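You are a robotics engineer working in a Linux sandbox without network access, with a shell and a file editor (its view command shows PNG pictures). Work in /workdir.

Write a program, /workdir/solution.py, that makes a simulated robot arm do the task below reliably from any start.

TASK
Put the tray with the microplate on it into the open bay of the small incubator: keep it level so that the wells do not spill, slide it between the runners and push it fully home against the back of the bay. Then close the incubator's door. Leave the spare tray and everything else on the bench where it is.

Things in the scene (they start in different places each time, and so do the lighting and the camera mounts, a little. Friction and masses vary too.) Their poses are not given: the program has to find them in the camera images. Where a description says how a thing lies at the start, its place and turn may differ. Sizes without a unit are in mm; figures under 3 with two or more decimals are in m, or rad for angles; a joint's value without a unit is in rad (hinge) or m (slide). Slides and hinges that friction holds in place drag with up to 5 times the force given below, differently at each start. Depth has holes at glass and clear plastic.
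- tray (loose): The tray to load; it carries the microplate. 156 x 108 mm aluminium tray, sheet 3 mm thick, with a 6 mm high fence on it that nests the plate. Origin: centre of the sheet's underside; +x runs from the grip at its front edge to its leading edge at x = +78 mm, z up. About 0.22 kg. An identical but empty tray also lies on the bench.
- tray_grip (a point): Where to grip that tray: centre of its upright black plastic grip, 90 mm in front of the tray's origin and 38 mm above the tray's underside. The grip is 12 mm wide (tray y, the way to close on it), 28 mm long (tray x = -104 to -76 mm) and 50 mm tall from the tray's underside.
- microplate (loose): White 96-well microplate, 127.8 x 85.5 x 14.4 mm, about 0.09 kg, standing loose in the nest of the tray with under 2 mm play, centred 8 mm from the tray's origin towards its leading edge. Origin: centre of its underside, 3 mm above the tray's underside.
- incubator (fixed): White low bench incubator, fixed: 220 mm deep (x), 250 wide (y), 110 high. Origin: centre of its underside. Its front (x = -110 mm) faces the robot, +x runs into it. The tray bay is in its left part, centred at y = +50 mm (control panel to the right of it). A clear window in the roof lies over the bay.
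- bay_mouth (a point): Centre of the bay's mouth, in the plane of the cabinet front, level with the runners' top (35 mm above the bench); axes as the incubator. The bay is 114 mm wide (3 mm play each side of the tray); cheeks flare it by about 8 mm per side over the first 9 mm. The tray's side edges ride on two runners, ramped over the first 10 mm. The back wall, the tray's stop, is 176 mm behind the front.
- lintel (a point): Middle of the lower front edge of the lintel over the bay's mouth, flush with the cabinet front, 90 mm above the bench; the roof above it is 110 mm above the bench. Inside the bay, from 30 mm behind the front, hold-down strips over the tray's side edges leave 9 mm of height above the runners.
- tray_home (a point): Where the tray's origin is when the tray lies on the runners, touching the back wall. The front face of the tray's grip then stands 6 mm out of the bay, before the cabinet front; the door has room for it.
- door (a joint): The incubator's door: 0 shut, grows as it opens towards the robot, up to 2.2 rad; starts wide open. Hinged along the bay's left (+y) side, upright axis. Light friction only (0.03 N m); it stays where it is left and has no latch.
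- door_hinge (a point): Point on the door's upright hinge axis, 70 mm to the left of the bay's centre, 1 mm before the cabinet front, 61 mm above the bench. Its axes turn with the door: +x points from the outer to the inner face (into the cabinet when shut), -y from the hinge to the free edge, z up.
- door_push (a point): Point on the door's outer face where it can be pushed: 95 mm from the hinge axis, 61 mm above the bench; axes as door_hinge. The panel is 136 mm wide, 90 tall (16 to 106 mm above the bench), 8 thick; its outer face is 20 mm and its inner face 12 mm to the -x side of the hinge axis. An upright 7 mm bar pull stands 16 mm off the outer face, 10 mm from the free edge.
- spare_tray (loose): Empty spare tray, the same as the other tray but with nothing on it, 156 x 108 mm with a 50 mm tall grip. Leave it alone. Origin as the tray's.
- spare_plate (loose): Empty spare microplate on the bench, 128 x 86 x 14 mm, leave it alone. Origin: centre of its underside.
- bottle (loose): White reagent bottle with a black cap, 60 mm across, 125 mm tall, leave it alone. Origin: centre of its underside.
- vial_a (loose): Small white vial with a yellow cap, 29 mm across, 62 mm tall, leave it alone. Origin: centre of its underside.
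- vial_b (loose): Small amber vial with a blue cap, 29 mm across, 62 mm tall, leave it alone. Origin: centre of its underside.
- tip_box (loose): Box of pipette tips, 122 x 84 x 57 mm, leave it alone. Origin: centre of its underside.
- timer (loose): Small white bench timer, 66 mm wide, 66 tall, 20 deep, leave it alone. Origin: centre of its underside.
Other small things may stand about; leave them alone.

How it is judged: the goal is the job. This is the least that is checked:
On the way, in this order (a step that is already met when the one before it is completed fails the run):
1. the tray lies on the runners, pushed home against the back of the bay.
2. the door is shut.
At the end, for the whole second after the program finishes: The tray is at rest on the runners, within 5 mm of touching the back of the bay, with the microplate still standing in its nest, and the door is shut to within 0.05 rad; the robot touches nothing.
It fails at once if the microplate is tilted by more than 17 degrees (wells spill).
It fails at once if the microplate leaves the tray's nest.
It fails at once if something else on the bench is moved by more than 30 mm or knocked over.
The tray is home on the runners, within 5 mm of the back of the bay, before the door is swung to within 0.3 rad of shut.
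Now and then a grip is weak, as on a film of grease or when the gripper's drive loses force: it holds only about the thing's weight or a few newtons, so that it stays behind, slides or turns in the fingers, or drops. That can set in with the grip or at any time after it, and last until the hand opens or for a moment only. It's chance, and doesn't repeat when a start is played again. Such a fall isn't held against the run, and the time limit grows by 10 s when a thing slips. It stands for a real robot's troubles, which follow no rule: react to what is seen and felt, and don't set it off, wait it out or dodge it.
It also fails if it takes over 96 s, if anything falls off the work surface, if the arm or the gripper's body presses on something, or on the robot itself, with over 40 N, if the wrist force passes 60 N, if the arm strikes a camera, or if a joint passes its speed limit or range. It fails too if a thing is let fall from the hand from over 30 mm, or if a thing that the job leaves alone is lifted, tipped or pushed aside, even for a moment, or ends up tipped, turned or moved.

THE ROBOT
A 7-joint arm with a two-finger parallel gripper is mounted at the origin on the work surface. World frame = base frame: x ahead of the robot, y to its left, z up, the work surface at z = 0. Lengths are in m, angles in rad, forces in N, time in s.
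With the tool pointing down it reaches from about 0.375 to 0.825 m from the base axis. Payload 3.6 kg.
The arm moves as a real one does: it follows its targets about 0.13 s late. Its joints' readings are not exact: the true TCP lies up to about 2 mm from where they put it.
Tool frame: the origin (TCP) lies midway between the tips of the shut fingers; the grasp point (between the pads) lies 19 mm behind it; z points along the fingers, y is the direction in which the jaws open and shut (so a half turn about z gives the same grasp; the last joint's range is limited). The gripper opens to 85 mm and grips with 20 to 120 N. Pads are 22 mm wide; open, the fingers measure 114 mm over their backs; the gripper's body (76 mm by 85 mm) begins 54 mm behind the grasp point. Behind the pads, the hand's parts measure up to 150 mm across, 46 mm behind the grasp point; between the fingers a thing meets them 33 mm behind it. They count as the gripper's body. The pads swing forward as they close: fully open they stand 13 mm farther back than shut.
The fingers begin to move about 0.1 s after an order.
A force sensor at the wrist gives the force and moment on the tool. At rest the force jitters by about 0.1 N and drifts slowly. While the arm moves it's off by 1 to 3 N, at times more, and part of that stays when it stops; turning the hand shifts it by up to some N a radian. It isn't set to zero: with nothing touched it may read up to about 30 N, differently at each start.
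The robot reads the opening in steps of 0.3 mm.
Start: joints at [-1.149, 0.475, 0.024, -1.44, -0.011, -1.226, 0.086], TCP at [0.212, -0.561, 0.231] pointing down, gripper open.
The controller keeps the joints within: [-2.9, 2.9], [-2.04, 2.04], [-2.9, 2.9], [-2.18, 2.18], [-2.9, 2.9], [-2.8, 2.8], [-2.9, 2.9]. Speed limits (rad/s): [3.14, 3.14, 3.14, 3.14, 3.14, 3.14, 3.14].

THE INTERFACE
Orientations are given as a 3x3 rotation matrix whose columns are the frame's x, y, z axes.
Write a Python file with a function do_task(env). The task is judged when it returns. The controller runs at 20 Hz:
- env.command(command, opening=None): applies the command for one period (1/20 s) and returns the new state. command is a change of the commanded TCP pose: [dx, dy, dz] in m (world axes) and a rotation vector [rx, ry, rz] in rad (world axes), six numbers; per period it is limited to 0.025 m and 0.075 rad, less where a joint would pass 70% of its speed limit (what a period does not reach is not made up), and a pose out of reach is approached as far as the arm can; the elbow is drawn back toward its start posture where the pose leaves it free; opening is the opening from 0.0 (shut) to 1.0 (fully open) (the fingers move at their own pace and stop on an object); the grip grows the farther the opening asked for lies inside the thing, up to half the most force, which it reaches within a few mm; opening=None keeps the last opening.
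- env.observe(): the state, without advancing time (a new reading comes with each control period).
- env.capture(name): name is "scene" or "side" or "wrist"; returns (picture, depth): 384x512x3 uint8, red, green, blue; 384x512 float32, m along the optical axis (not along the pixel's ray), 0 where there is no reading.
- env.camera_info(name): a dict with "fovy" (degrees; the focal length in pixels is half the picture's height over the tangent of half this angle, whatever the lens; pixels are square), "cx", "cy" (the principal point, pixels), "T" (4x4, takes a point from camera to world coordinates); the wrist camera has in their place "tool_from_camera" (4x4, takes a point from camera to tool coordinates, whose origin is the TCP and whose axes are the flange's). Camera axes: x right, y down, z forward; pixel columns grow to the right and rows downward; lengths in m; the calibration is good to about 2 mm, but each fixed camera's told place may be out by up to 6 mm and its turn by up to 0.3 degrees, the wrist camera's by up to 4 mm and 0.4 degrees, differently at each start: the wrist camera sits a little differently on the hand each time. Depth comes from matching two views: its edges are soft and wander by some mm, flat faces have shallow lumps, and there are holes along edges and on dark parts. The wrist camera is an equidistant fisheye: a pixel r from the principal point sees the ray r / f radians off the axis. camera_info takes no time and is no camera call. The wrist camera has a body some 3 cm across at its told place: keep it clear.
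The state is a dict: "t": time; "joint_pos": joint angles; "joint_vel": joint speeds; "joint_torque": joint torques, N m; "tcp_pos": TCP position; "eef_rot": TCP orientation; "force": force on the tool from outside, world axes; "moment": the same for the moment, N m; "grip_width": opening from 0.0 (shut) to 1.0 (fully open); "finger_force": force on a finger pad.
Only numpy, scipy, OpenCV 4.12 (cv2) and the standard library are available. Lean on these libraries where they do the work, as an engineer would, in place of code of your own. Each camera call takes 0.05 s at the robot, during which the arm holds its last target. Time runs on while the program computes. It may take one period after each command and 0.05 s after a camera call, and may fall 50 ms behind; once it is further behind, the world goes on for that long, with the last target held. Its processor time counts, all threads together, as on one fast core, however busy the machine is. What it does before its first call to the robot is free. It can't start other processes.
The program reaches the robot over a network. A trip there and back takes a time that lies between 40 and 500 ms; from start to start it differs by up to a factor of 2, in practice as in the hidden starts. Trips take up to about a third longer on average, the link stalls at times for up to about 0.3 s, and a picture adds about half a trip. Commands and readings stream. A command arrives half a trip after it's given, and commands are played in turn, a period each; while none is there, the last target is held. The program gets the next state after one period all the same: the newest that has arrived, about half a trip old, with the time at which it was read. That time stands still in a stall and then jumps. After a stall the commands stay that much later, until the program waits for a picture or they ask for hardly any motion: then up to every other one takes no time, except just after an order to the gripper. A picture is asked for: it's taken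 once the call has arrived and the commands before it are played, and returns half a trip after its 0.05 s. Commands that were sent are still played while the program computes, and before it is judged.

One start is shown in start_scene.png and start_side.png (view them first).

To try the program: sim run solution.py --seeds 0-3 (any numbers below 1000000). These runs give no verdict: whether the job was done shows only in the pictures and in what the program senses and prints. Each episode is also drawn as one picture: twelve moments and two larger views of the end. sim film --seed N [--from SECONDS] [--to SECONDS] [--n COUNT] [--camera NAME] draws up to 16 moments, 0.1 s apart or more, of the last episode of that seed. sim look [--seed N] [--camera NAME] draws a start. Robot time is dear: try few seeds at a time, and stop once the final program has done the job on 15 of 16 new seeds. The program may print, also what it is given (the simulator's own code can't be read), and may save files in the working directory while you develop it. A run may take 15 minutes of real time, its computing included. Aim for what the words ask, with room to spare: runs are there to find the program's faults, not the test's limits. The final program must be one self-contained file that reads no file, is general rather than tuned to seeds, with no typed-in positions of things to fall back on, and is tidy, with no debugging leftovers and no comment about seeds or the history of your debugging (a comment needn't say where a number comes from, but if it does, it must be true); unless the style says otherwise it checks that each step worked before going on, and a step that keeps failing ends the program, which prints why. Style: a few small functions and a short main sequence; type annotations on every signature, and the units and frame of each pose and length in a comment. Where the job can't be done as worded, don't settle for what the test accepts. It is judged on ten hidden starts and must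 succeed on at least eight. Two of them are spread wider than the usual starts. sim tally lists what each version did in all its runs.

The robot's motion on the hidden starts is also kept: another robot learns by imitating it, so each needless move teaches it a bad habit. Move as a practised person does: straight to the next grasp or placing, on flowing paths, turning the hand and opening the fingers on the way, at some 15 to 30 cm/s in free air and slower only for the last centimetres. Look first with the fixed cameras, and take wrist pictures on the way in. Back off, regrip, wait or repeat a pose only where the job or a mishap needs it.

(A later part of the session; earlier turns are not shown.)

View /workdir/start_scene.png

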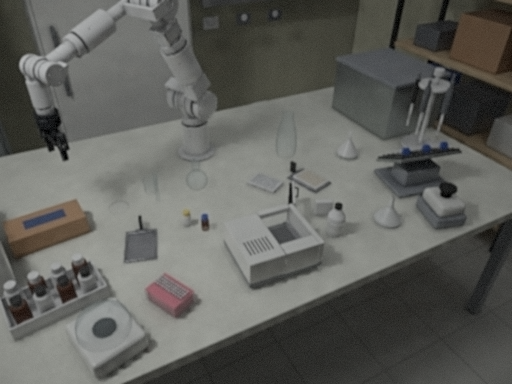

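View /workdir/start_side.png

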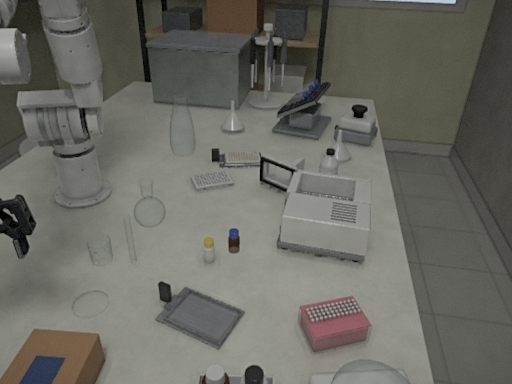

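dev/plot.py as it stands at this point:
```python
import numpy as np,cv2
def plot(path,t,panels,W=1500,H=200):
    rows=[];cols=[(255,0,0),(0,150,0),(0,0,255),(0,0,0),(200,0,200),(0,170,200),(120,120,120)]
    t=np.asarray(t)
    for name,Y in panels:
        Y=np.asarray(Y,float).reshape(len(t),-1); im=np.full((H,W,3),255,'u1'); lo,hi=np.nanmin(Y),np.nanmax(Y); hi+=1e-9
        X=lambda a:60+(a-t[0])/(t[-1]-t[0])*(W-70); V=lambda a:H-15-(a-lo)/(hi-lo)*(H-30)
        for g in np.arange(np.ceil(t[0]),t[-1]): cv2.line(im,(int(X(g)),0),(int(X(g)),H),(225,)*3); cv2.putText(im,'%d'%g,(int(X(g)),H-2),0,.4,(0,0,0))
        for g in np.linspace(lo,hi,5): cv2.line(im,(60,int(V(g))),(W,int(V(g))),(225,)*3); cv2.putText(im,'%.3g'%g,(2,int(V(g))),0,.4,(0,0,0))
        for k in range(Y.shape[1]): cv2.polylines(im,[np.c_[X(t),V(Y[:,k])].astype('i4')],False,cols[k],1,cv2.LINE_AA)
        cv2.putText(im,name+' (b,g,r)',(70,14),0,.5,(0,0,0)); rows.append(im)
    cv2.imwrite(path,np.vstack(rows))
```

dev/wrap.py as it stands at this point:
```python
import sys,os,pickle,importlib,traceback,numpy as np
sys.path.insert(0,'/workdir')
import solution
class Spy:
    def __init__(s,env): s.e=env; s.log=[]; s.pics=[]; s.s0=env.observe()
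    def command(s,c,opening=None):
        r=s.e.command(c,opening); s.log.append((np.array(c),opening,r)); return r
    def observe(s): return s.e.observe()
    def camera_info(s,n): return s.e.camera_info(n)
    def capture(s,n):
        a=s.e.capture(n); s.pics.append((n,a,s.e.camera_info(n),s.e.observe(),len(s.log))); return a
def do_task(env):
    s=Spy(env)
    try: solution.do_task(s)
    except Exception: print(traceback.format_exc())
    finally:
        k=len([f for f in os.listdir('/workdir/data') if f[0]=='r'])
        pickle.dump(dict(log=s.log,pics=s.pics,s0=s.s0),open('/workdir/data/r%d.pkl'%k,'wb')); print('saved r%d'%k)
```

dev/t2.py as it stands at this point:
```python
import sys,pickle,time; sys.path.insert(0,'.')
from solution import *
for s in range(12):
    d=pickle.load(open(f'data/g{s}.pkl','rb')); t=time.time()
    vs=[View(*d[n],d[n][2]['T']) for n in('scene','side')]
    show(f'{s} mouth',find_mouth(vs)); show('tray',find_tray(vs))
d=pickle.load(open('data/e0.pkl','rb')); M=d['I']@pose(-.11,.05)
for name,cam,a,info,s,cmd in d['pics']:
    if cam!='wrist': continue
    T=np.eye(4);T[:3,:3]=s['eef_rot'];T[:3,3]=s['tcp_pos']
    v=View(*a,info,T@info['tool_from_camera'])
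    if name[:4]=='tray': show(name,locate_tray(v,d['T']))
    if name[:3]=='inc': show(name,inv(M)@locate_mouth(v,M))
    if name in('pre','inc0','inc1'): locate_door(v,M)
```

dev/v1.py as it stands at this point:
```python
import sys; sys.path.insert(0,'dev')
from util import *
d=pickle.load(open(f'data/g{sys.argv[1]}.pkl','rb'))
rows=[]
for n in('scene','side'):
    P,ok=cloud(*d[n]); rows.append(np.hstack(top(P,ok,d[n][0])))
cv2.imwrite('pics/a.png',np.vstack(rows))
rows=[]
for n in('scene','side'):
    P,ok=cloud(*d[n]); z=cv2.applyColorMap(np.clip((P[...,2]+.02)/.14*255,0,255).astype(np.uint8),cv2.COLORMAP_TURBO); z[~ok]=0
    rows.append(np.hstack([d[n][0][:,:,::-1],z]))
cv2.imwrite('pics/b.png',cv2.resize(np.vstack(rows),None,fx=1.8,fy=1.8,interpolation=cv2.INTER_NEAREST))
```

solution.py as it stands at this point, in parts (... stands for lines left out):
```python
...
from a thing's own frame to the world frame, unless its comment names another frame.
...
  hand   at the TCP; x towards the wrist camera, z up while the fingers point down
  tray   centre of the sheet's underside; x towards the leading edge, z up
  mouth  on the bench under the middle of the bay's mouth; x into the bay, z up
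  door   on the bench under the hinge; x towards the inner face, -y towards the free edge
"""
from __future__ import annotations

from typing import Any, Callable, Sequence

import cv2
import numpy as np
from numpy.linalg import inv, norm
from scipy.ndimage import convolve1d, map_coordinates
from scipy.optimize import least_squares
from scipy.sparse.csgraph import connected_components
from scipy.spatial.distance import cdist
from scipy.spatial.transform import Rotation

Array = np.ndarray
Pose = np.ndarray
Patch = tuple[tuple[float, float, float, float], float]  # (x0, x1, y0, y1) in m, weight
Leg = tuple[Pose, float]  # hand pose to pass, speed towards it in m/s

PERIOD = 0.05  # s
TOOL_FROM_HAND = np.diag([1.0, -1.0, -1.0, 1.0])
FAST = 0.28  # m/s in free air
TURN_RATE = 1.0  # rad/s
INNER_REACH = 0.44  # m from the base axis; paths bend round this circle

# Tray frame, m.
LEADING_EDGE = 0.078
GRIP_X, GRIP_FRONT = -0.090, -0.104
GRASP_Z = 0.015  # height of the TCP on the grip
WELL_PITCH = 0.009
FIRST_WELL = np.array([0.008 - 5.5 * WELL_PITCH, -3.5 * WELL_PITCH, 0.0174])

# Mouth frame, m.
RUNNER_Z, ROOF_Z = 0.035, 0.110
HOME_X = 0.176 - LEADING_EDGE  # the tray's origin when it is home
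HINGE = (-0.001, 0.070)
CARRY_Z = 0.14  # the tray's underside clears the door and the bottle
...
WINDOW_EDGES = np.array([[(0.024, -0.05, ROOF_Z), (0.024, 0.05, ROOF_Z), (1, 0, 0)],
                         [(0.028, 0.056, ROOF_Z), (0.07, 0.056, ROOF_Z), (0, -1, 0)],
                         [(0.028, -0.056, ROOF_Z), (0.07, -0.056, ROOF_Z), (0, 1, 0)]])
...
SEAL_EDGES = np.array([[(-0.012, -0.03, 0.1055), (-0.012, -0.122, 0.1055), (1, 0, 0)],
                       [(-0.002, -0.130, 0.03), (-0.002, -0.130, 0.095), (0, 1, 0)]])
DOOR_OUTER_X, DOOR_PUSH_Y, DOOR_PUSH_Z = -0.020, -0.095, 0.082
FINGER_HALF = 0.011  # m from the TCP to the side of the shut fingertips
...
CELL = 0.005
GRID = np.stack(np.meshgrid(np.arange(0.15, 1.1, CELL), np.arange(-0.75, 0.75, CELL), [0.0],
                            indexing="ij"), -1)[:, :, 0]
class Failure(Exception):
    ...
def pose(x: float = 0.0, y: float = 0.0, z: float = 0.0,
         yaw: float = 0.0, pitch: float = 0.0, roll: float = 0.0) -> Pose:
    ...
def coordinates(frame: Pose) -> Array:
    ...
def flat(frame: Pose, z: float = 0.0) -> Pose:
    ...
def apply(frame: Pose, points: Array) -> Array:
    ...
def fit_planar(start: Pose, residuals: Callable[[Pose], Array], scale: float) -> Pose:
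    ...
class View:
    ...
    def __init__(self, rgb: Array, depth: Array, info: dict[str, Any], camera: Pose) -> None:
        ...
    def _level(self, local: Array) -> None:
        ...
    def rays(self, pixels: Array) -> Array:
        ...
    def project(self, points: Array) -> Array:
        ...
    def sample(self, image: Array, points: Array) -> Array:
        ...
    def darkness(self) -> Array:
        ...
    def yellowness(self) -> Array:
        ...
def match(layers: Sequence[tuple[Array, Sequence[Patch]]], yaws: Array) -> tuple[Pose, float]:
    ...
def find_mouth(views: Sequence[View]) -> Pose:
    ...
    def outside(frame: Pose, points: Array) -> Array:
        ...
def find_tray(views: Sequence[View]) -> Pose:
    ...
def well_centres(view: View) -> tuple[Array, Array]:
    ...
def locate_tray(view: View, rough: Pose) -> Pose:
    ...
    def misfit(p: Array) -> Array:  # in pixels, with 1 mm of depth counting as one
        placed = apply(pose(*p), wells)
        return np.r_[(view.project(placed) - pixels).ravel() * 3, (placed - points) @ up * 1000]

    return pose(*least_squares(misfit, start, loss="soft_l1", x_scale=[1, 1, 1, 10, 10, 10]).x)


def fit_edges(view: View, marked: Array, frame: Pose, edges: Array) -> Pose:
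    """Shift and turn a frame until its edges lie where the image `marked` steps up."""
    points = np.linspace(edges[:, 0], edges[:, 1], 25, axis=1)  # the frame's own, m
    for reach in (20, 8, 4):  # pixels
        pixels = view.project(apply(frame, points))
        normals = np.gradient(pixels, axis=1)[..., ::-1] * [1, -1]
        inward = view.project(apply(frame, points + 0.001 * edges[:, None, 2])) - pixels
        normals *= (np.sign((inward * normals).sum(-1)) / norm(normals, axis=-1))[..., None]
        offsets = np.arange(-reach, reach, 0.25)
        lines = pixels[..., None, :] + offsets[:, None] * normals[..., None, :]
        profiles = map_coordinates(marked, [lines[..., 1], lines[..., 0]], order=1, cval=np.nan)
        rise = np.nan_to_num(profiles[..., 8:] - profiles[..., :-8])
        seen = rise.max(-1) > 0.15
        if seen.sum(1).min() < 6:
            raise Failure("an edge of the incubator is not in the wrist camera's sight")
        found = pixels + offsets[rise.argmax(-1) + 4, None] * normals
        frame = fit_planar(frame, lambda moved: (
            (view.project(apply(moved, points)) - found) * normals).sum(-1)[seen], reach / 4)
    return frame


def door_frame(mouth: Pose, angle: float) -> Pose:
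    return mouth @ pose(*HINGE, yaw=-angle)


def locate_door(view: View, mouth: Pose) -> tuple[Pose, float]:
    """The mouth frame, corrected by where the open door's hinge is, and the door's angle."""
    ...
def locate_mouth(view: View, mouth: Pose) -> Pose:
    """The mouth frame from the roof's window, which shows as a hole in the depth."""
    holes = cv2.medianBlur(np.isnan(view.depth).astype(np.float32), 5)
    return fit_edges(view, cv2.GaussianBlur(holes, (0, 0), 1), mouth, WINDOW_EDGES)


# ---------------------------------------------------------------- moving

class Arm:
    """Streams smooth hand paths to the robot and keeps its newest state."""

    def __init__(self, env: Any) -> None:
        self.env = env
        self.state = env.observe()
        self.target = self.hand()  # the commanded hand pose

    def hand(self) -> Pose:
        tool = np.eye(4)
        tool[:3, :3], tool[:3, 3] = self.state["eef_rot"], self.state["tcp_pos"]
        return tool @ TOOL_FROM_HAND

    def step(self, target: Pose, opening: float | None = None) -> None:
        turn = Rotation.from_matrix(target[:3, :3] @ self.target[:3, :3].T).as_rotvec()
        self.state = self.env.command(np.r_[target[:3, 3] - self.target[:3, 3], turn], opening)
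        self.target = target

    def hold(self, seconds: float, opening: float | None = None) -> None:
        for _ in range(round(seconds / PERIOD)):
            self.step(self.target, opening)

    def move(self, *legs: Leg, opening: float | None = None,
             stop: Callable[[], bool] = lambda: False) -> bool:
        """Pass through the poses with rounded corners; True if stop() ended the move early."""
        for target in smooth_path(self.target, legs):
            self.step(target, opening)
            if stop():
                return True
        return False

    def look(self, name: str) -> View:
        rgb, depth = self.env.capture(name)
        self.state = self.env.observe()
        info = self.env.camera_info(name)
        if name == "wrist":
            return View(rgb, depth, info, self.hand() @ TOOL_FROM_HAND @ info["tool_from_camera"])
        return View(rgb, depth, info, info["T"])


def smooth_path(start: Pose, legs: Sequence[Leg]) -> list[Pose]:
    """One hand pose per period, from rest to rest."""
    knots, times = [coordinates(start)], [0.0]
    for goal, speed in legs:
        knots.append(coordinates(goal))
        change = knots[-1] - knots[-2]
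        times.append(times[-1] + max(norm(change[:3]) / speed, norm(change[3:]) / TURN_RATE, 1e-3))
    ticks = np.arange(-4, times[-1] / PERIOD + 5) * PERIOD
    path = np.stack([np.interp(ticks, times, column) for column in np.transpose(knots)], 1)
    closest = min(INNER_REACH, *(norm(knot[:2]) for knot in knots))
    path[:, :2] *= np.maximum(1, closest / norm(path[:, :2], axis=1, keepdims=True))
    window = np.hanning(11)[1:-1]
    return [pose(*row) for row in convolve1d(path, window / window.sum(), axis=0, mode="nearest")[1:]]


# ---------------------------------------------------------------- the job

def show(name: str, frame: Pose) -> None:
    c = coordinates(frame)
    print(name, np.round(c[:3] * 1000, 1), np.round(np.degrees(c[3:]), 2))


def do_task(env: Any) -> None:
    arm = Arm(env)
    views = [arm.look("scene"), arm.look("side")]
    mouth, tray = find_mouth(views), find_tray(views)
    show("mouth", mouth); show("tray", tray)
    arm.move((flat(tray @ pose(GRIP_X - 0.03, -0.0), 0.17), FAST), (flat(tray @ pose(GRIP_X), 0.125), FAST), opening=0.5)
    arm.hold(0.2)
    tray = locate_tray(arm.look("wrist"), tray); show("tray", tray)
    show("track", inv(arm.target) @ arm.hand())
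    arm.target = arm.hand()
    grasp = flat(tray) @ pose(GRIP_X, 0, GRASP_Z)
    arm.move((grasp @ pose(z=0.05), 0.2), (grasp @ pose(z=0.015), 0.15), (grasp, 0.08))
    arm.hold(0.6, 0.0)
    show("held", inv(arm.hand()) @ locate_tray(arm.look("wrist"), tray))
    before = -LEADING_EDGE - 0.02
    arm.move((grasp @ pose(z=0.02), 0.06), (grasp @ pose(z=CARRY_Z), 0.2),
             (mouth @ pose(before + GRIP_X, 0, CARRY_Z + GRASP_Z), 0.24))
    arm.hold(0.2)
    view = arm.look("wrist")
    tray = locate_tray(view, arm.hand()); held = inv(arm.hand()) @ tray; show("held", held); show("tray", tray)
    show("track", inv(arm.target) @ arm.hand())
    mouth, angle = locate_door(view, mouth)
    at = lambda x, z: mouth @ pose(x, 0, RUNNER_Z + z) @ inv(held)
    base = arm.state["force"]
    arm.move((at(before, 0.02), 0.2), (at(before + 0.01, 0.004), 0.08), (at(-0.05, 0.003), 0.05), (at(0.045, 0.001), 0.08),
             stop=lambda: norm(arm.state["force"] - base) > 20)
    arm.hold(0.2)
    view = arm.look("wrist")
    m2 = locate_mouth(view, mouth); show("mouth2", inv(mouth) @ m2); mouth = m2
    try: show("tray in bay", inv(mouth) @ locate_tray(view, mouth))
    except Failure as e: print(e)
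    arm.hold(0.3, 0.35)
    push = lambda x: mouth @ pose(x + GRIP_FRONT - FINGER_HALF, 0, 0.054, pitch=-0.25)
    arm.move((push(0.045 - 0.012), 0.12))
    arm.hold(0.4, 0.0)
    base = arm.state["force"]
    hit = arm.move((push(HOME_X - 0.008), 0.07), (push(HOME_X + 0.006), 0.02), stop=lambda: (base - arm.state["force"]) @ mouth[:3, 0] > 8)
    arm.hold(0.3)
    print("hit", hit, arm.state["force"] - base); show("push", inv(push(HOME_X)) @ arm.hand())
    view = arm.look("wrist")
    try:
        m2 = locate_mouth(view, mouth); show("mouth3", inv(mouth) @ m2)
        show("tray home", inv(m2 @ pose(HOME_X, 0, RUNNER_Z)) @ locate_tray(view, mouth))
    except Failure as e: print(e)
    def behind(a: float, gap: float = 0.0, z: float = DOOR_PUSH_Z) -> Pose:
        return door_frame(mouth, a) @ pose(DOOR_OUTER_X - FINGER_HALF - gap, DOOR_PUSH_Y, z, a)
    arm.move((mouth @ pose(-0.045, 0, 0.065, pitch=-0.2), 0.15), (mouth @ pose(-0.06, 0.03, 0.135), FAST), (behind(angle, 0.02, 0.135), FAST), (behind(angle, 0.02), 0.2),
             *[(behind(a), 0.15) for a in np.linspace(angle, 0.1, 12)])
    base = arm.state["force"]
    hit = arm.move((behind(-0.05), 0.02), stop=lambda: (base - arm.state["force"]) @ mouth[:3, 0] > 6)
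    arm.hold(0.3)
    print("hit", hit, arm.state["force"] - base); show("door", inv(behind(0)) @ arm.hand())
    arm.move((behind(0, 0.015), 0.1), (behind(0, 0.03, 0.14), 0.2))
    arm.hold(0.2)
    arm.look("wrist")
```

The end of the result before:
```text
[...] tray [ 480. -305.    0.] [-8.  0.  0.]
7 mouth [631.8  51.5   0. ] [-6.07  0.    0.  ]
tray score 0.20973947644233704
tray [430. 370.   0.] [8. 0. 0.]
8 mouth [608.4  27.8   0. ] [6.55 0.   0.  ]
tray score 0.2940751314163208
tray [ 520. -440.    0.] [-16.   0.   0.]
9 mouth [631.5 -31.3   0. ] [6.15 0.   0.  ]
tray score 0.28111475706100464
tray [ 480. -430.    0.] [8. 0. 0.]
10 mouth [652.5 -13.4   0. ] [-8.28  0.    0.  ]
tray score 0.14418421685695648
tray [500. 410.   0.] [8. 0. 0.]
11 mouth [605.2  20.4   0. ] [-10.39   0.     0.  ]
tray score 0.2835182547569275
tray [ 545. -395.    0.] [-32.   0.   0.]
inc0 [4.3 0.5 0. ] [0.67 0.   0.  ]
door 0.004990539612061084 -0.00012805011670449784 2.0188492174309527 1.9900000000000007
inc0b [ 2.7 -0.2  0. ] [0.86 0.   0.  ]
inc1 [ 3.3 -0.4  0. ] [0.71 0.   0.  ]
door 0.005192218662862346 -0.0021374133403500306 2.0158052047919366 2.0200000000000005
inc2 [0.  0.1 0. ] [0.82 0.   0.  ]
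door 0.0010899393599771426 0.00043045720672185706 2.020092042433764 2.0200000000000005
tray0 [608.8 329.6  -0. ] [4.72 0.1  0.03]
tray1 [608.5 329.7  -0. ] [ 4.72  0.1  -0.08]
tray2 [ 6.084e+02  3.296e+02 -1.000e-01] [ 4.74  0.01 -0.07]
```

```bash
cd /workdir; cat > dev/rv.py <<'E'
import sys,pickle; sys.path[:0]=['dev','.']
from solution import *; from plot import plot
d=pickle.load(open(f'data/r{sys.argv[1]}.pkl','rb')); L=d['log']; S=[s for _,_,s in L]
g=lambda k:np.array([s[k] for s in S]); t=g('t'); p=g('tcp_pos'); R=g('eef_rot')
c=d['s0']['tcp_pos']+np.cumsum([a[:3] for a,_,_ in L],0)
Rh=R@np.diag([1,-1,-1]); yaw=np.arctan2(Rh[:,1,0],Rh[:,0,0]); Y=Rotation.from_euler('z',yaw).inv()
m=(t>=float(sys.argv[2]))&(t<=float(sys.argv[3])) if len(sys.argv)>2 else t>-1
F=g('force');M=g('moment'); i0=np.argmax(m)
e=Y.apply(p-np.roll(c,4,0)); e[:4]=0
plot('pics/a.png',t[m],[('pos',(p-p[i0])[m]*1e3),('err lag4 hand',np.clip(e,-.012,.012)[m]*1e3),('F hand',Y.apply(F-F[i0])[m]),('M hand',Y.apply(M-M[i0])[m]),('pitch,roll deg',np.clip(Rotation.from_matrix(Rh).as_euler('ZYX',True)[m,1:],-2,2)),('w mm, ff',np.c_[g('grip_width')*85,g('finger_force')][m]),('q1,q3,q4',g('joint_pos')[m][:,[0,2,3]])])
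ims=[]
for n,a,info,s,k in d['pics'][2:]:
    im=a[0][...,::-1].copy(); cv2.putText(im,'%.2f'%s['t'],(5,20),0,.6,(0,0,255)); ims.append(im)
if ims:
    while len(ims)%3: ims.append(ims[0]*0)
    cv2.imwrite('pics/b.png',np.vstack([np.hstack(ims[i:i+3]) for i in range(0,len(ims),3)]))
E
sim run dev/wrap.py --seeds 0; python dev/rv.py 0 4 99
```

View /workdir/pics/a.png

View /workdir/pics/b.png

```text
seed 0: ran (14.52 s, 0.23 s of it while the program computed)
  peaks (forces smoothed over 0.04 s; joint_speed as a share of its limit): {'wrist_N': 4.09, 'joint_speed': 0.23}
  printed:
    tray score 0.1860099732875824
    mouth [631.1  -1.5   0. ] [-11.28   0.     0.  ]
    tray [610. 325.   0.] [0. 0. 0.]
    tray [607.9 331.2  -0. ] [ 4.87  0.18 -0.03]
    track [-1.4 -0.8  1.2] [-0.12 -0.02 -0.28]
    held [ 93.6  -1.8 -13.5] [ 0.07 -0.18  0.1 ]
    held [ 94.1  -3.7 -14.2] [-0.28 -0.   -0.  ]
    tray [538.   17.3 139.8] [-11.11   0.09   0.04]
    track [-1.1  3.2 -0.8] [0.44 0.09 0.04]
    door 0.0018353309414637078 -0.0005455365851042143 2.021941468812166 2.0300000000000007
    Traceback (most recent call last):
      File "/workdir/dev/wrap.py", line 14, in do_task
        try: solution.do_task(s)
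             ~~~~~~~~~~~~~~~~^^^
      File "/workdir/solution.py", line 407, in do_task
        m2 = locate_mouth(view, mouth); show("mouth2", inv(mouth) @ m2); mouth = m2
      File "/workdir/solution.py", line 312, in locate_mouth
        return fit_edges(view, cv2.GaussianBlur(holes, (0, 0), 1), mouth, WINDOW_EDGES)
      File "/workdir/solution.py", line 284, in fit_edges
        raise Failure("an edge of the incubator is not in the wrist camera's sight")
    solution.Failure: an edge of the incubator is not in the wrist camera's sight
    
    saved r0
seed 0 drawn, picture: /workdir/pics/film_14_0.png
1 run
```

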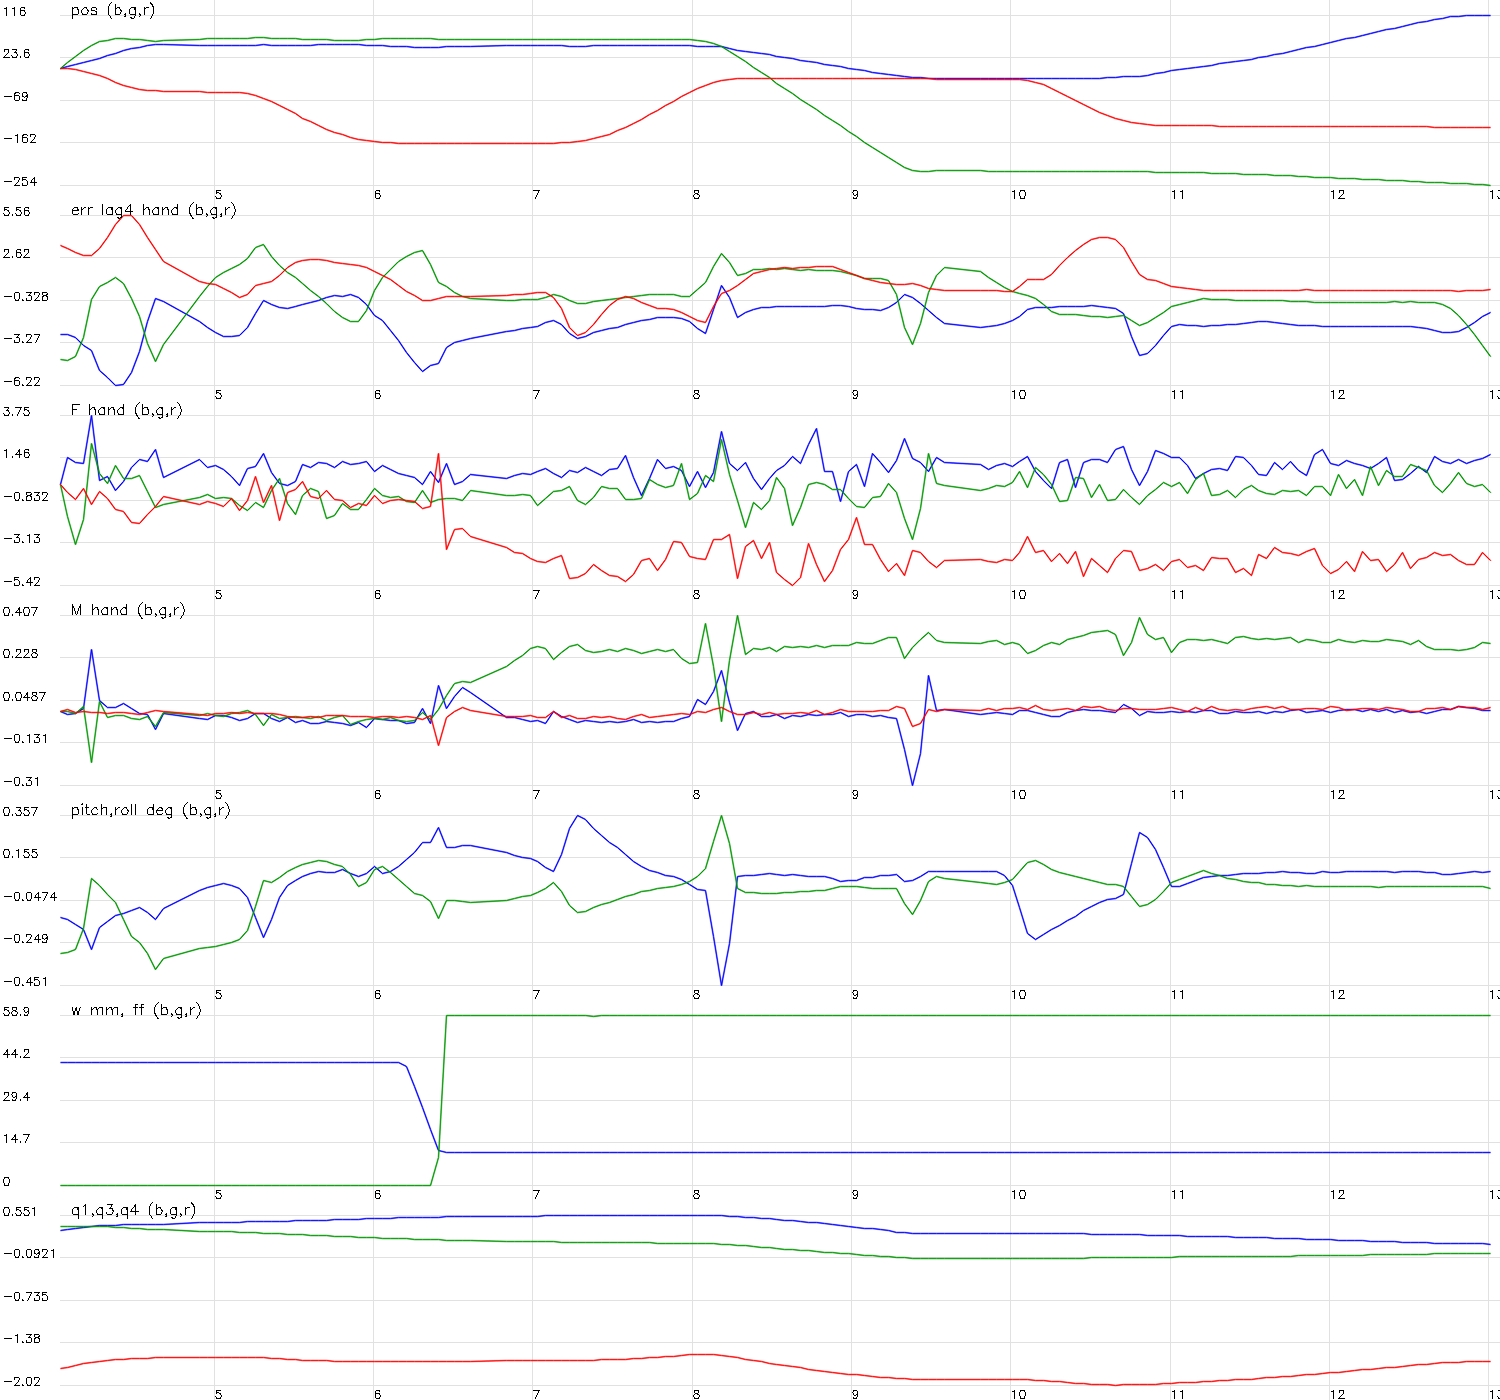

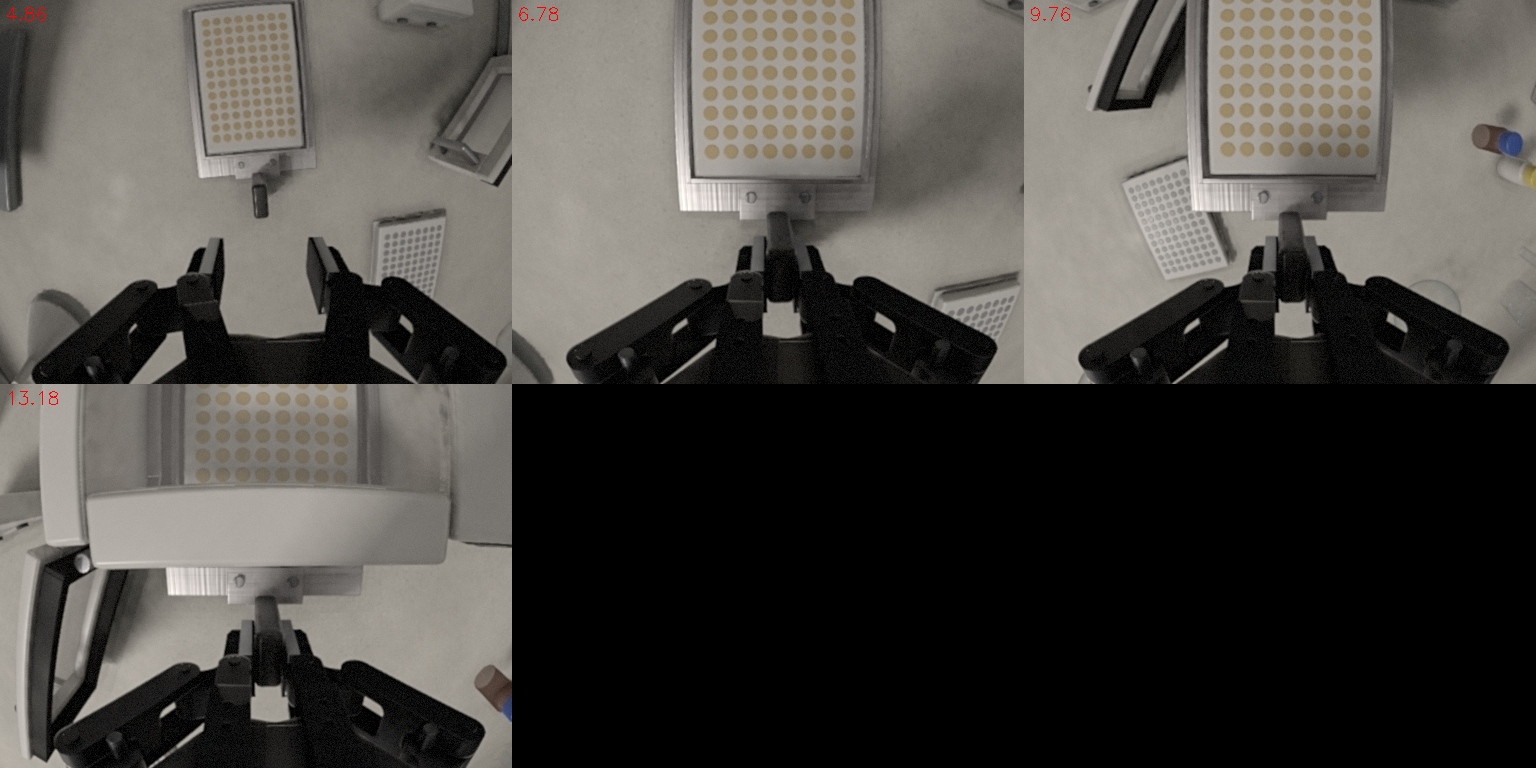

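```bash
cd /workdir; cat > dev/x.py <<'E'
import sys,pickle; sys.path[:0]=['dev','.']
from solution import *
d=pickle.load(open('data/r0.pkl','rb')); z=d['pics'][-1][1][1]; print(z[z>0].min())
im=cv2.applyColorMap((z/.25*255).clip(0,255).astype('u1'),cv2.COLORMAP_TURBO); im[z==0]=0; cv2.imwrite('pics/a.png',im)
np.set_printoptions(suppress=True,linewidth=200,precision=2)
p=None
for c,o,s in d['log']:
    if 7.7<s['t']<8.5 or 8.9<s['t']<10.3: print('%.3f'%s['t'],c[:3]*1e3,(s['tcp_pos']-p)*1e3,s['joint_vel'],s['moment'])
    p=s['tcp_pos']
E
python dev/x.py
```

View /workdir/pics/a.png

```text
0.05312694
7.733 [-0.02 -0.07  9.94] [0.09 0.07 9.67] [ 0.01 -0.25 -0.01  0.16  0.07 -0.39 -0.05] [ 0.17  0.18 -0.02]
7.783 [-0.12 -0.49  9.58] [0.09 0.01 9.84] [ 0.01 -0.24 -0.01  0.17  0.06 -0.4  -0.05] [ 0.17  0.18 -0.02]
7.833 [-0.38 -1.54  8.68] [0.03 0.05 9.98] [ 0.01 -0.24 -0.01  0.18  0.06 -0.4  -0.05] [ 0.17  0.18 -0.01]
7.883 [-0.81 -3.25  7.21] [-0.03 -0.03  9.91] [ 0.   -0.23 -0.01  0.18  0.06 -0.4  -0.07] [ 0.18  0.19 -0.01]
7.933 [-1.35 -5.44  5.33] [-0.05 -0.22  9.78] [ 0.   -0.23 -0.01  0.17  0.06 -0.38 -0.02] [ 0.19  0.15 -0.  ]
7.983 [-1.91 -7.69  3.4 ] [-0.35 -0.5   9.29] [ 0.01 -0.23 -0.03  0.13  0.06 -0.33 -0.05] [ 0.2   0.13 -0.01]
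8.033 [-2.38 -9.6   1.75] [-0.92 -1.1   8.38] [-0.01 -0.23 -0.04  0.05  0.08 -0.26 -0.06] [0.27 0.14 0.  ]
8.083 [ -2.7  -10.89   0.65] [-1.2  -2.78  7.1 ] [-0.04 -0.23 -0.08 -0.    0.1  -0.2  -0.11] [0.24 0.3  0.  ]
8.133 [ -2.85 -11.5    0.13] [ 0.28 -4.21  6.44] [-0.08 -0.25 -0.11 -0.12  0.08  0.03 -0.06] [0.31 0.12 0.02]
8.183 [ -2.89 -11.65   0.  ] [-0.32 -6.7   4.29] [-0.11 -0.26 -0.14 -0.27  0.09  0.   -0.08] [ 0.42 -0.1   0.02]
8.233 [ -2.89 -11.65   0.  ] [ -3.16 -10.23   1.97] [-0.14 -0.25 -0.17 -0.36  0.11  0.   -0.11] [0.27 0.15 0.01]
8.283 [ -2.89 -11.65   0.  ] [ -4.01 -11.89   0.97] [-0.15 -0.25 -0.18 -0.4   0.12  0.11 -0.03] [ 0.14  0.33 -0.01]
8.333 [ -2.89 -11.65   0.  ] [ -2.48 -11.27   0.59] [-0.17 -0.25 -0.19 -0.4   0.12  0.16 -0.2 ] [ 0.22  0.17 -0.01]
8.383 [ -2.89 -11.65   0.  ] [ -2.66 -11.37   0.38] [-0.17 -0.25 -0.19 -0.41  0.11  0.16 -0.17] [ 0.23  0.19 -0.  ]
8.433 [ -2.89 -11.65   0.  ] [ -2.77 -11.62   0.17] [-0.18 -0.24 -0.19 -0.4   0.11  0.16 -0.14] [ 0.21  0.19 -0.01]
8.483 [ -2.89 -11.65   0.  ] [ -2.83 -11.61   0.1 ] [-0.18 -0.24 -0.19 -0.4   0.11  0.16 -0.17] [0.21 0.2  0.  ]
8.933 [ -2.89 -11.65   0.  ] [ -2.88 -11.67  -0.16] [-0.26 -0.17 -0.18 -0.29  0.08  0.12 -0.21] [0.26 0.21 0.01]
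8.983 [ -2.86 -11.52   0.  ] [ -2.98 -11.78  -0.24] [-0.27 -0.16 -0.18 -0.28  0.07  0.11 -0.23] [0.25 0.21 0.  ]
9.033 [ -2.72 -10.96   0.  ] [ -2.97 -11.79  -0.22] [-0.28 -0.15 -0.18 -0.26  0.07  0.1  -0.23] [0.26 0.22 0.  ]
9.083 [-2.42 -9.74  0.  ] [ -3.   -11.8   -0.21] [-0.29 -0.15 -0.18 -0.24  0.07  0.09 -0.26] [0.26 0.22 0.01]
9.133 [-1.95 -7.88  0.  ] [ -2.91 -11.68  -0.14] [-0.29 -0.14 -0.18 -0.23  0.06  0.09 -0.26] [0.26 0.22 0.  ]
9.183 [-1.4  -5.64  0.  ] [ -2.85 -11.46  -0.11] [-0.3  -0.12 -0.17 -0.2   0.06  0.07 -0.24] [0.27 0.23 0.01]
9.233 [-0.85 -3.44  0.  ] [ -2.57 -11.17  -0.08] [-0.31 -0.11 -0.15 -0.17  0.05  0.06 -0.22] [0.26 0.24 0.01]
9.283 [-0.41 -1.67  0.  ] [ -2.24 -10.73  -0.08] [-0.32 -0.09 -0.13 -0.14  0.04  0.05 -0.18] [0.26 0.24 0.02]
9.333 [-0.14 -0.56  0.  ] [ -1.84 -10.23   0.03] [-0.18 -0.07 -0.21 -0.11  0.02  0.03  0.02] [0.12 0.18 0.02]
9.383 [-0.02 -0.09  0.  ] [-1.81 -6.72  0.08] [-0.11 -0.04 -0.05 -0.07  0.03  0.03 -0.13] [-0.01  0.25 -0.06]
9.433 [0. 0. 0.] [-0.99 -1.95 -0.18] [-0.06 -0.02  0.03 -0.05  0.02  0.02 -0.12] [ 0.12  0.26 -0.05]
9.483 [0. 0. 0.] [-0.5   0.52 -0.23] [ 0.03 -0.01 -0.01 -0.02  0.03  0.02 -0.13] [0.46 0.23 0.01]
9.533 [0. 0. 0.] [-0.36  0.71 -0.07] [ 0.04 -0.01 -0.01 -0.01  0.    0.01 -0.01] [0.3  0.22 0.01]
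9.583 [0. 0. 0.] [-0.31  0.52 -0.01] [ 0.03 -0.01 -0.01 -0.01 -0.    0.   -0.01] [0.3  0.21 0.01]
9.808 [-0.    0.01 -0.19] [-0.35 -0.19 -0.02] [-0.02 -0.   -0.01 -0.    0.    0.   -0.01] [0.28 0.21 0.01]
9.858 [-0.02  0.03 -0.88] [ 0.03 -0.45 -0.  ] [-0.02 -0.   -0.    0.   -0.   -0.    0.01] [0.29 0.22 0.02]
9.908 [-0.04  0.08 -2.19] [-0.01 -0.38 -0.03] [-0.01 -0.   -0.   -0.   -0.    0.   -0.01] [0.29 0.22 0.01]
9.958 [-0.08  0.14 -4.  ] [ 0.08 -0.32 -0.05] [-0.01  0.   -0.   -0.01 -0.    0.02  0.01] [0.29 0.21 0.02]
10.008 [-0.12  0.22 -5.99] [ 0.14 -0.28 -0.2 ] [-0.01 -0.    0.   -0.02  0.    0.05  0.05] [0.28 0.22 0.02]
10.058 [-0.16  0.28 -7.8 ] [ 0.21 -0.21 -0.51] [-0.01  0.   -0.   -0.05  0.    0.1   0.02] [0.3  0.21 0.02]
10.108 [-0.19  0.33 -9.11] [ 0.37 -0.14 -1.71] [-0.01  0.07  0.   -0.08  0.01  0.18 -0.03] [0.29 0.17 0.01]
10.158 [-0.2   0.35 -9.8 ] [ 0.01 -0.11 -3.98] [-0.01  0.14 -0.   -0.12  0.02  0.26 -0.03] [0.29 0.18 0.03]
10.208 [-0.19  0.35 -9.94] [-0.18 -0.15 -6.02] [-0.01  0.2  -0.   -0.16  0.03  0.34 -0.04] [0.28 0.21 0.01]
10.258 [-0.1   0.32 -9.68] [-0.24 -0.21 -7.44] [-0.02  0.24  0.01 -0.18  0.04  0.41  0.  ] [0.28 0.22 0.01]
```

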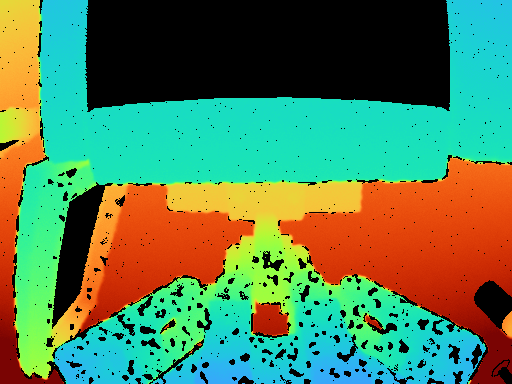

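```bash
cd /workdir; python - <<'E'
s=open('solution.py').read()
a=s.index('def fit_edges'); b=s.index('def door_frame')
s=s[:a]+'''def fit_edges(view: View, marked: Array, frame: Pose, edges: Array) -> Pose:
    """Shift and turn a frame until its edges lie where the image `marked` steps up."""
    points = np.linspace(edges[:, 0], edges[:, 1], 25, axis=1).reshape(-1, 3)  # its own frame, m
    inward = np.repeat(edges[:, 2], 25, axis=0)
    for reach in (0.012, 0.005, 0.003, 0.003):  # m
        offsets = np.arange(-reach, reach, 0.0001)
        profiles = view.sample(marked, apply(frame, points[:, None] + offsets[:, None] * inward[:, None]))
        rise = np.nan_to_num(profiles[:, 14:] - profiles[:, :-14])
        seen = rise.max(1) > 0.12
        if seen.reshape(-1, 25).sum(1).min() < 6:
            raise Failure("an edge of the incubator is not in the wrist camera's sight")
        found = apply(frame, points + offsets[rise.argmax(1) + 7, None] * inward)
        frame = fit_planar(frame, lambda moved: (
            (apply(inv(moved), found) - points) * inward).sum(1)[seen], reach / 5)
    return frame


'''+s[b:]
s=s.replace("convolve1d, map_coordinates","convolve1d")
a=s.index('class Arm:'); b=s.index('def smooth_path')
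s=s[:a]+'''class Arm:
    """Streams smooth hand paths to the robot and keeps its newest readings."""

    def __init__(self, env: Any) -> None:
        self.env = env
        self.states = deque([env.command(np.zeros(6))], maxlen=5)
        self.target = self.hand()  # the commanded hand pose

    def hand(self) -> Pose:
        tool = np.eye(4)
        tool[:3, :3], tool[:3, 3] = self.states[-1]["eef_rot"], self.states[-1]["tcp_pos"]
        return tool @ TOOL_FROM_HAND

    def felt(self, name: str, count: int = 3) -> Array:
        """Median of the last readings of a state entry."""
        return np.median([state[name] for state in self.states][-count:], axis=0)

    def step(self, target: Pose, opening: float | None = None) -> None:
        turn = Rotation.from_matrix(target[:3, :3] @ self.target[:3, :3].T).as_rotvec()
        self.states.append(self.env.command(np.r_[target[:3, 3] - self.target[:3, 3], turn], opening))
        self.target = target

    def hold(self, seconds: float, opening: float | None = None, stop: Test = lambda: False) -> bool:
        """Stay in place; True if stop() ended the wait early."""
        return self._follow([self.target] * round(seconds / PERIOD), opening, stop)

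    def move(self, *legs: Leg, opening: float | None = None, stop: Test = lambda: False) -> bool:
        """Pass through the poses with rounded corners; True if stop() ended the move early."""
        return self._follow(smooth_path(self.target, legs), opening, stop)

    def _follow(self, path: Sequence[Pose], opening: float | None, stop: Test) -> bool:
        for target in path:
            self.step(target, opening)
            if stop():
                return True
        return False

    def look(self, name: str = "wrist") -> View:
        if name == "wrist":
            self.hold(0.15)  # the arm catches up with its target
        rgb, depth = self.env.capture(name)
        self.states.append(self.env.observe())
        info = self.env.camera_info(name)
        if name == "wrist":
            show("   track", inv(self.target) @ self.hand())
            return View(rgb, depth, info, self.hand() @ TOOL_FROM_HAND @ info["tool_from_camera"])
        return View(rgb, depth, info, info["T"])

    def synchronise(self) -> None:
        """Take the pose at which the arm stands for the commanded one."""
        self.states.append(self.env.observe())
        show("   sync", inv(self.target) @ self.hand())
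        self.target = self.hand()

    def resistance(self, frame: Pose, limit: float) -> Test:
        """A test for more than `limit` N of new force against the frame's x axis."""
        free = self.felt("force", 5)
        return lambda: (free - self.felt("force")) @ frame[:3, 0] > limit


'''+s[b:]
s=s.replace("from typing import","from collections import deque\nfrom typing import").replace("Leg = tuple","Test = Callable[[], bool]\nLeg = tuple")
a=s.index('def do_task')
s=s[:a]+'''class LoadWatch:
    """Tells a slip by the loss of the moment that the tray's weight puts on the wrist."""

    def __init__(self, arm: Arm) -> None:
        self.arm = arm
        self.lifted = arm.target[2, 3] + 0.006  # height of the TCP, m
        self.loaded = arm.felt("moment", 5) + TRAY_MOMENT * arm.target[:3, 1]  # N m, world axes
        self.axis = arm.target[:3, 1]

    def slipped(self) -> bool:
        hand = self.arm.hand()
        self.loaded += TRAY_MOMENT * (hand[:3, 1] - self.axis)
        self.axis = hand[:3, 1]
        if hand[2, 3] < self.lifted:
            return False
        change = self.arm.felt("moment", 5) - self.loaded
        self.loaded += 0.05 * change  # follows the sensor's drift
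        return change @ self.axis < -0.5 * TRAY_MOMENT or not holds_grip(self.arm)


def holds_grip(arm: Arm) -> bool:
    return abs(arm.felt("grip_width") * FULL_OPENING - GRIP_WIDTH) < 0.004


def grasp(arm: Arm, rough: Pose) -> LoadWatch:
    """Look at the tray from above, go down to its grip and close on it."""
    arm.move((flat(rough @ pose(GRIP_X), LOOK_Z), FAST), opening=0.45)
    tray = locate_tray(arm.look(), rough); show("tray", tray)
    hand = flat(tray @ pose(GRIP_X), GRASP_Z)
    arm.move((hand @ pose(z=0.055), 0.2), (hand @ pose(z=0.012), 0.18), (hand, 0.08))
    watch = LoadWatch(arm)
    arm.hold(1.0, opening=0.0, stop=lambda: arm.felt("finger_force", 1) > 30)
    if not holds_grip(arm) and not (arm.hold(0.1) or holds_grip(arm)):
        raise Failure("the fingers missed the tray's grip")
    return watch


def carry(arm: Arm, mouth: Pose, watch: LoadWatch) -> None:
    """Lift the tray and bring it, level, above the place in front of the bay."""
    above = mouth @ pose(STAND_OFF + GRIP_X, 0, CARRY_Z + GRASP_Z)
    if arm.move((arm.target @ pose(z=0.02), 0.07), (arm.target @ pose(z=CARRY_Z), 0.22), (above, 0.24),
                stop=watch.slipped):
        raise Failure("the tray slipped in the fingers")


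def insert(arm: Arm, mouth: Pose, watch: LoadWatch) -> Pose:
    """Line the tray up with the bay and slide it in as far as the upright hand can go."""
    view = arm.look()
    held = inv(arm.hand()) @ locate_tray(view, arm.hand())  # the tray in the hand frame
    show("held", held)
    mouth, _ = locate_door(view, mouth)

    def hand_for(x: float, lift: float) -> Pose:
        return mouth @ pose(x, 0, RUNNER_Z + lift) @ inv(held)

    blocked = arm.resistance(mouth, 10)
    entered = lambda: (inv(mouth) @ arm.hand() @ held)[0, 3] > 0.008 - LEADING_EDGE
    if arm.move((hand_for(STAND_OFF, 0.015), 0.2), (hand_for(STAND_OFF + 0.006, 0.0035), 0.1),
                (hand_for(0.035 - LEADING_EDGE, 0.003), 0.06), (hand_for(RELEASE_X, 0.0005), 0.11),
                stop=lambda: blocked() or (not entered() and watch.slipped())):
        raise Failure("the tray slipped or caught on its way into the bay")
    return mouth


def push_home(arm: Arm, mouth: Pose) -> tuple[Pose, float]:
    arm.hold(0.05, opening=0.3)
    view = arm.look()
    m2 = locate_mouth(view, mouth); show("mouth2", inv(mouth) @ m2); mouth = m2
    _, angle = locate_door(view, mouth)

    def hand_for(x: float) -> Pose:
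        return mouth @ pose(x + GRIP_FRONT - FINGER_HALF, 0, PUSH_Z, pitch=-PUSH_TILT)

    arm.move((hand_for(RELEASE_X - 0.012), 0.15))
    hit = arm.move((hand_for(HOME_X - 0.008), 0.08), (hand_for(HOME_X + 0.010), 0.02), opening=0.0,
                   stop=arm.resistance(mouth, 6))
    print("hit", hit); show("push", inv(mouth) @ arm.hand() @ inv(inv(mouth) @ hand_for(HOME_X)))
    view = arm.look()
    return mouth, angle


def close_door(arm: Arm, mouth: Pose, angle: float) -> None:
    def hand_for(a: float, gap: float = 0.0, z: float = DOOR_PUSH_Z) -> Pose:
        return door_frame(mouth, a) @ pose(DOOR_OUTER_X - FINGER_HALF - gap, DOOR_PUSH_Y, z, a)
    arm.move((mouth @ pose(-0.04, 0, 0.065, pitch=-0.2), 0.15), (mouth @ pose(-0.055, 0.025, 0.135), FAST),
             (hand_for(angle, 0.02, 0.135), FAST), (hand_for(angle, 0.02), 0.2))
    hit = arm.move(*[(hand_for(a), 0.18) for a in np.linspace(angle, 0.12, 12)], (hand_for(-0.09), 0.025), stop=arm.resistance(mouth, 6))
    print("hit", hit); show("door", inv(hand_for(0)) @ arm.hand())
    arm.move((hand_for(0, 0.012), 0.1), (hand_for(0, 0.03, 0.13), 0.2))
    arm.look()


def do_task(env: Any) -> None:
    arm = Arm(env)
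    views = [arm.look("scene"), arm.look("side")]
    mouth, tray = find_mouth(views), find_tray(views)
    show("mouth", mouth); show("tray", tray)
    arm.synchronise()
    try:
        watch = grasp(arm, tray)
        carry(arm, mouth, watch)
        mouth = insert(arm, mouth, watch)
    except Failure as e:
        print(e, arm.states[-1]["t"])
        arm.look(); arm.hold(0.5); arm.look(); arm.look("side"); arm.look("scene")
        return
    close_door(arm, *push_home(arm, mouth))
'''
s=s.replace("WELL_PITCH = 0.009","GRIP_WIDTH = 0.012\nTRAY_MOMENT = 0.27  # N m about the grip\nWELL_PITCH = 0.009").replace("HINGE = (","STAND_OFF = -LEADING_EDGE - 0.016\nRELEASE_X = 0.05\nPUSH_Z, PUSH_TILT = 0.054, 0.25\nHINGE = (").replace("FAST = ","FULL_OPENING = 0.085\nLOOK_Z = 0.135\nFAST = ")
open('solution.py','w').write(s)
E
cat > dev/x.py <<'E'
import sys,pickle; sys.path[:0]=['dev','.']
from solution import *
d=pickle.load(open('data/r0.pkl','rb')); M=pose(.6311,-.0015,0,np.radians(-11.28))
def V(p):
    n,a,info,s,k=p; T=np.eye(4);T[:3,:3]=s['eef_rot'];T[:3,3]=s['tcp_pos']; return View(*a,info,T@info['tool_from_camera'])
locate_door(V(d['pics'][-2]),M); v=V(d['pics'][-1]); show('m',inv(M)@locate_mouth(v,M)); locate_door(v,M)
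E
python dev/x.py; python dev/t2.py | tail -12
```

```text
door 0.0018269095185619024 -0.0006674457553187685 2.0222685291235454 2.0300000000000007
m [3.7 1.7 0. ] [0.87 0.   0.  ]
tray score 0.2940751314163208
tray [ 520. -440.    0.] [-16.   0.   0.]
9 mouth [631.5 -31.3   0. ] [6.15 0.   0.  ]
tray score 0.28111475706100464
tray [ 480. -430.    0.] [8. 0. 0.]
10 mouth [652.5 -13.4   0. ] [-8.28  0.    0.  ]
tray score 0.14418421685695648
tray [500. 410.   0.] [8. 0. 0.]
11 mouth [605.2  20.4   0. ] [-10.39   0.     0.  ]
tray score 0.2835182547569275
tray [ 545. -395.    0.] [-32.   0.   0.]
inc0 [4.5 0.5 0. ] [0.73 0.   0.  ]
Traceback (most recent call last):
  File "/workdir/dev/x.py", line 6, in <module>
    locate_door(V(d['pics'][-2]),M); v=V(d['pics'][-1]); show('m',inv(M)@locate_mouth(v,M)); locate_door(v,M)
                                                                                             ~~~~~~~~~~~^^^^^
  File "/workdir/solution.py", line 308, in locate_door
    x, y, _, yaw, _, _ = coordinates(inv(mouth) @ fit_edges(view, dark, door_frame(mouth, angle),
                                                  ~~~~~~~~~^^^^^^^^^^^^^^^^^^^^^^^^^^^^^^^^^^^^^^
  File "/workdir/solution.py", line 289, in fit_edges
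    raise Failure("an edge of the incubator is not in the wrist camera's sight")
solution.Failure: an edge of the incubator is not in the wrist camera's sight
Traceback (most recent call last):
  File "/workdir/dev/t2.py", line 14, in <module>
    if name in('pre','inc0','inc1'): locate_door(v,M)
                                     ~~~~~~~~~~~^^^^^
  File "/workdir/solution.py", line 308, in locate_door
    x, y, _, yaw, _, _ = coordinates(inv(mouth) @ fit_edges(view, dark, door_frame(mouth, angle),
                                                  ~~~~~~~~~^^^^^^^^^^^^^^^^^^^^^^^^^^^^^^^^^^^^^^
  File "/workdir/solution.py", line 289, in fit_edges
    raise Failure("an edge of the incubator is not in the wrist camera's sight")
solution.Failure: an edge of the incubator is not in the wrist camera's sight
```

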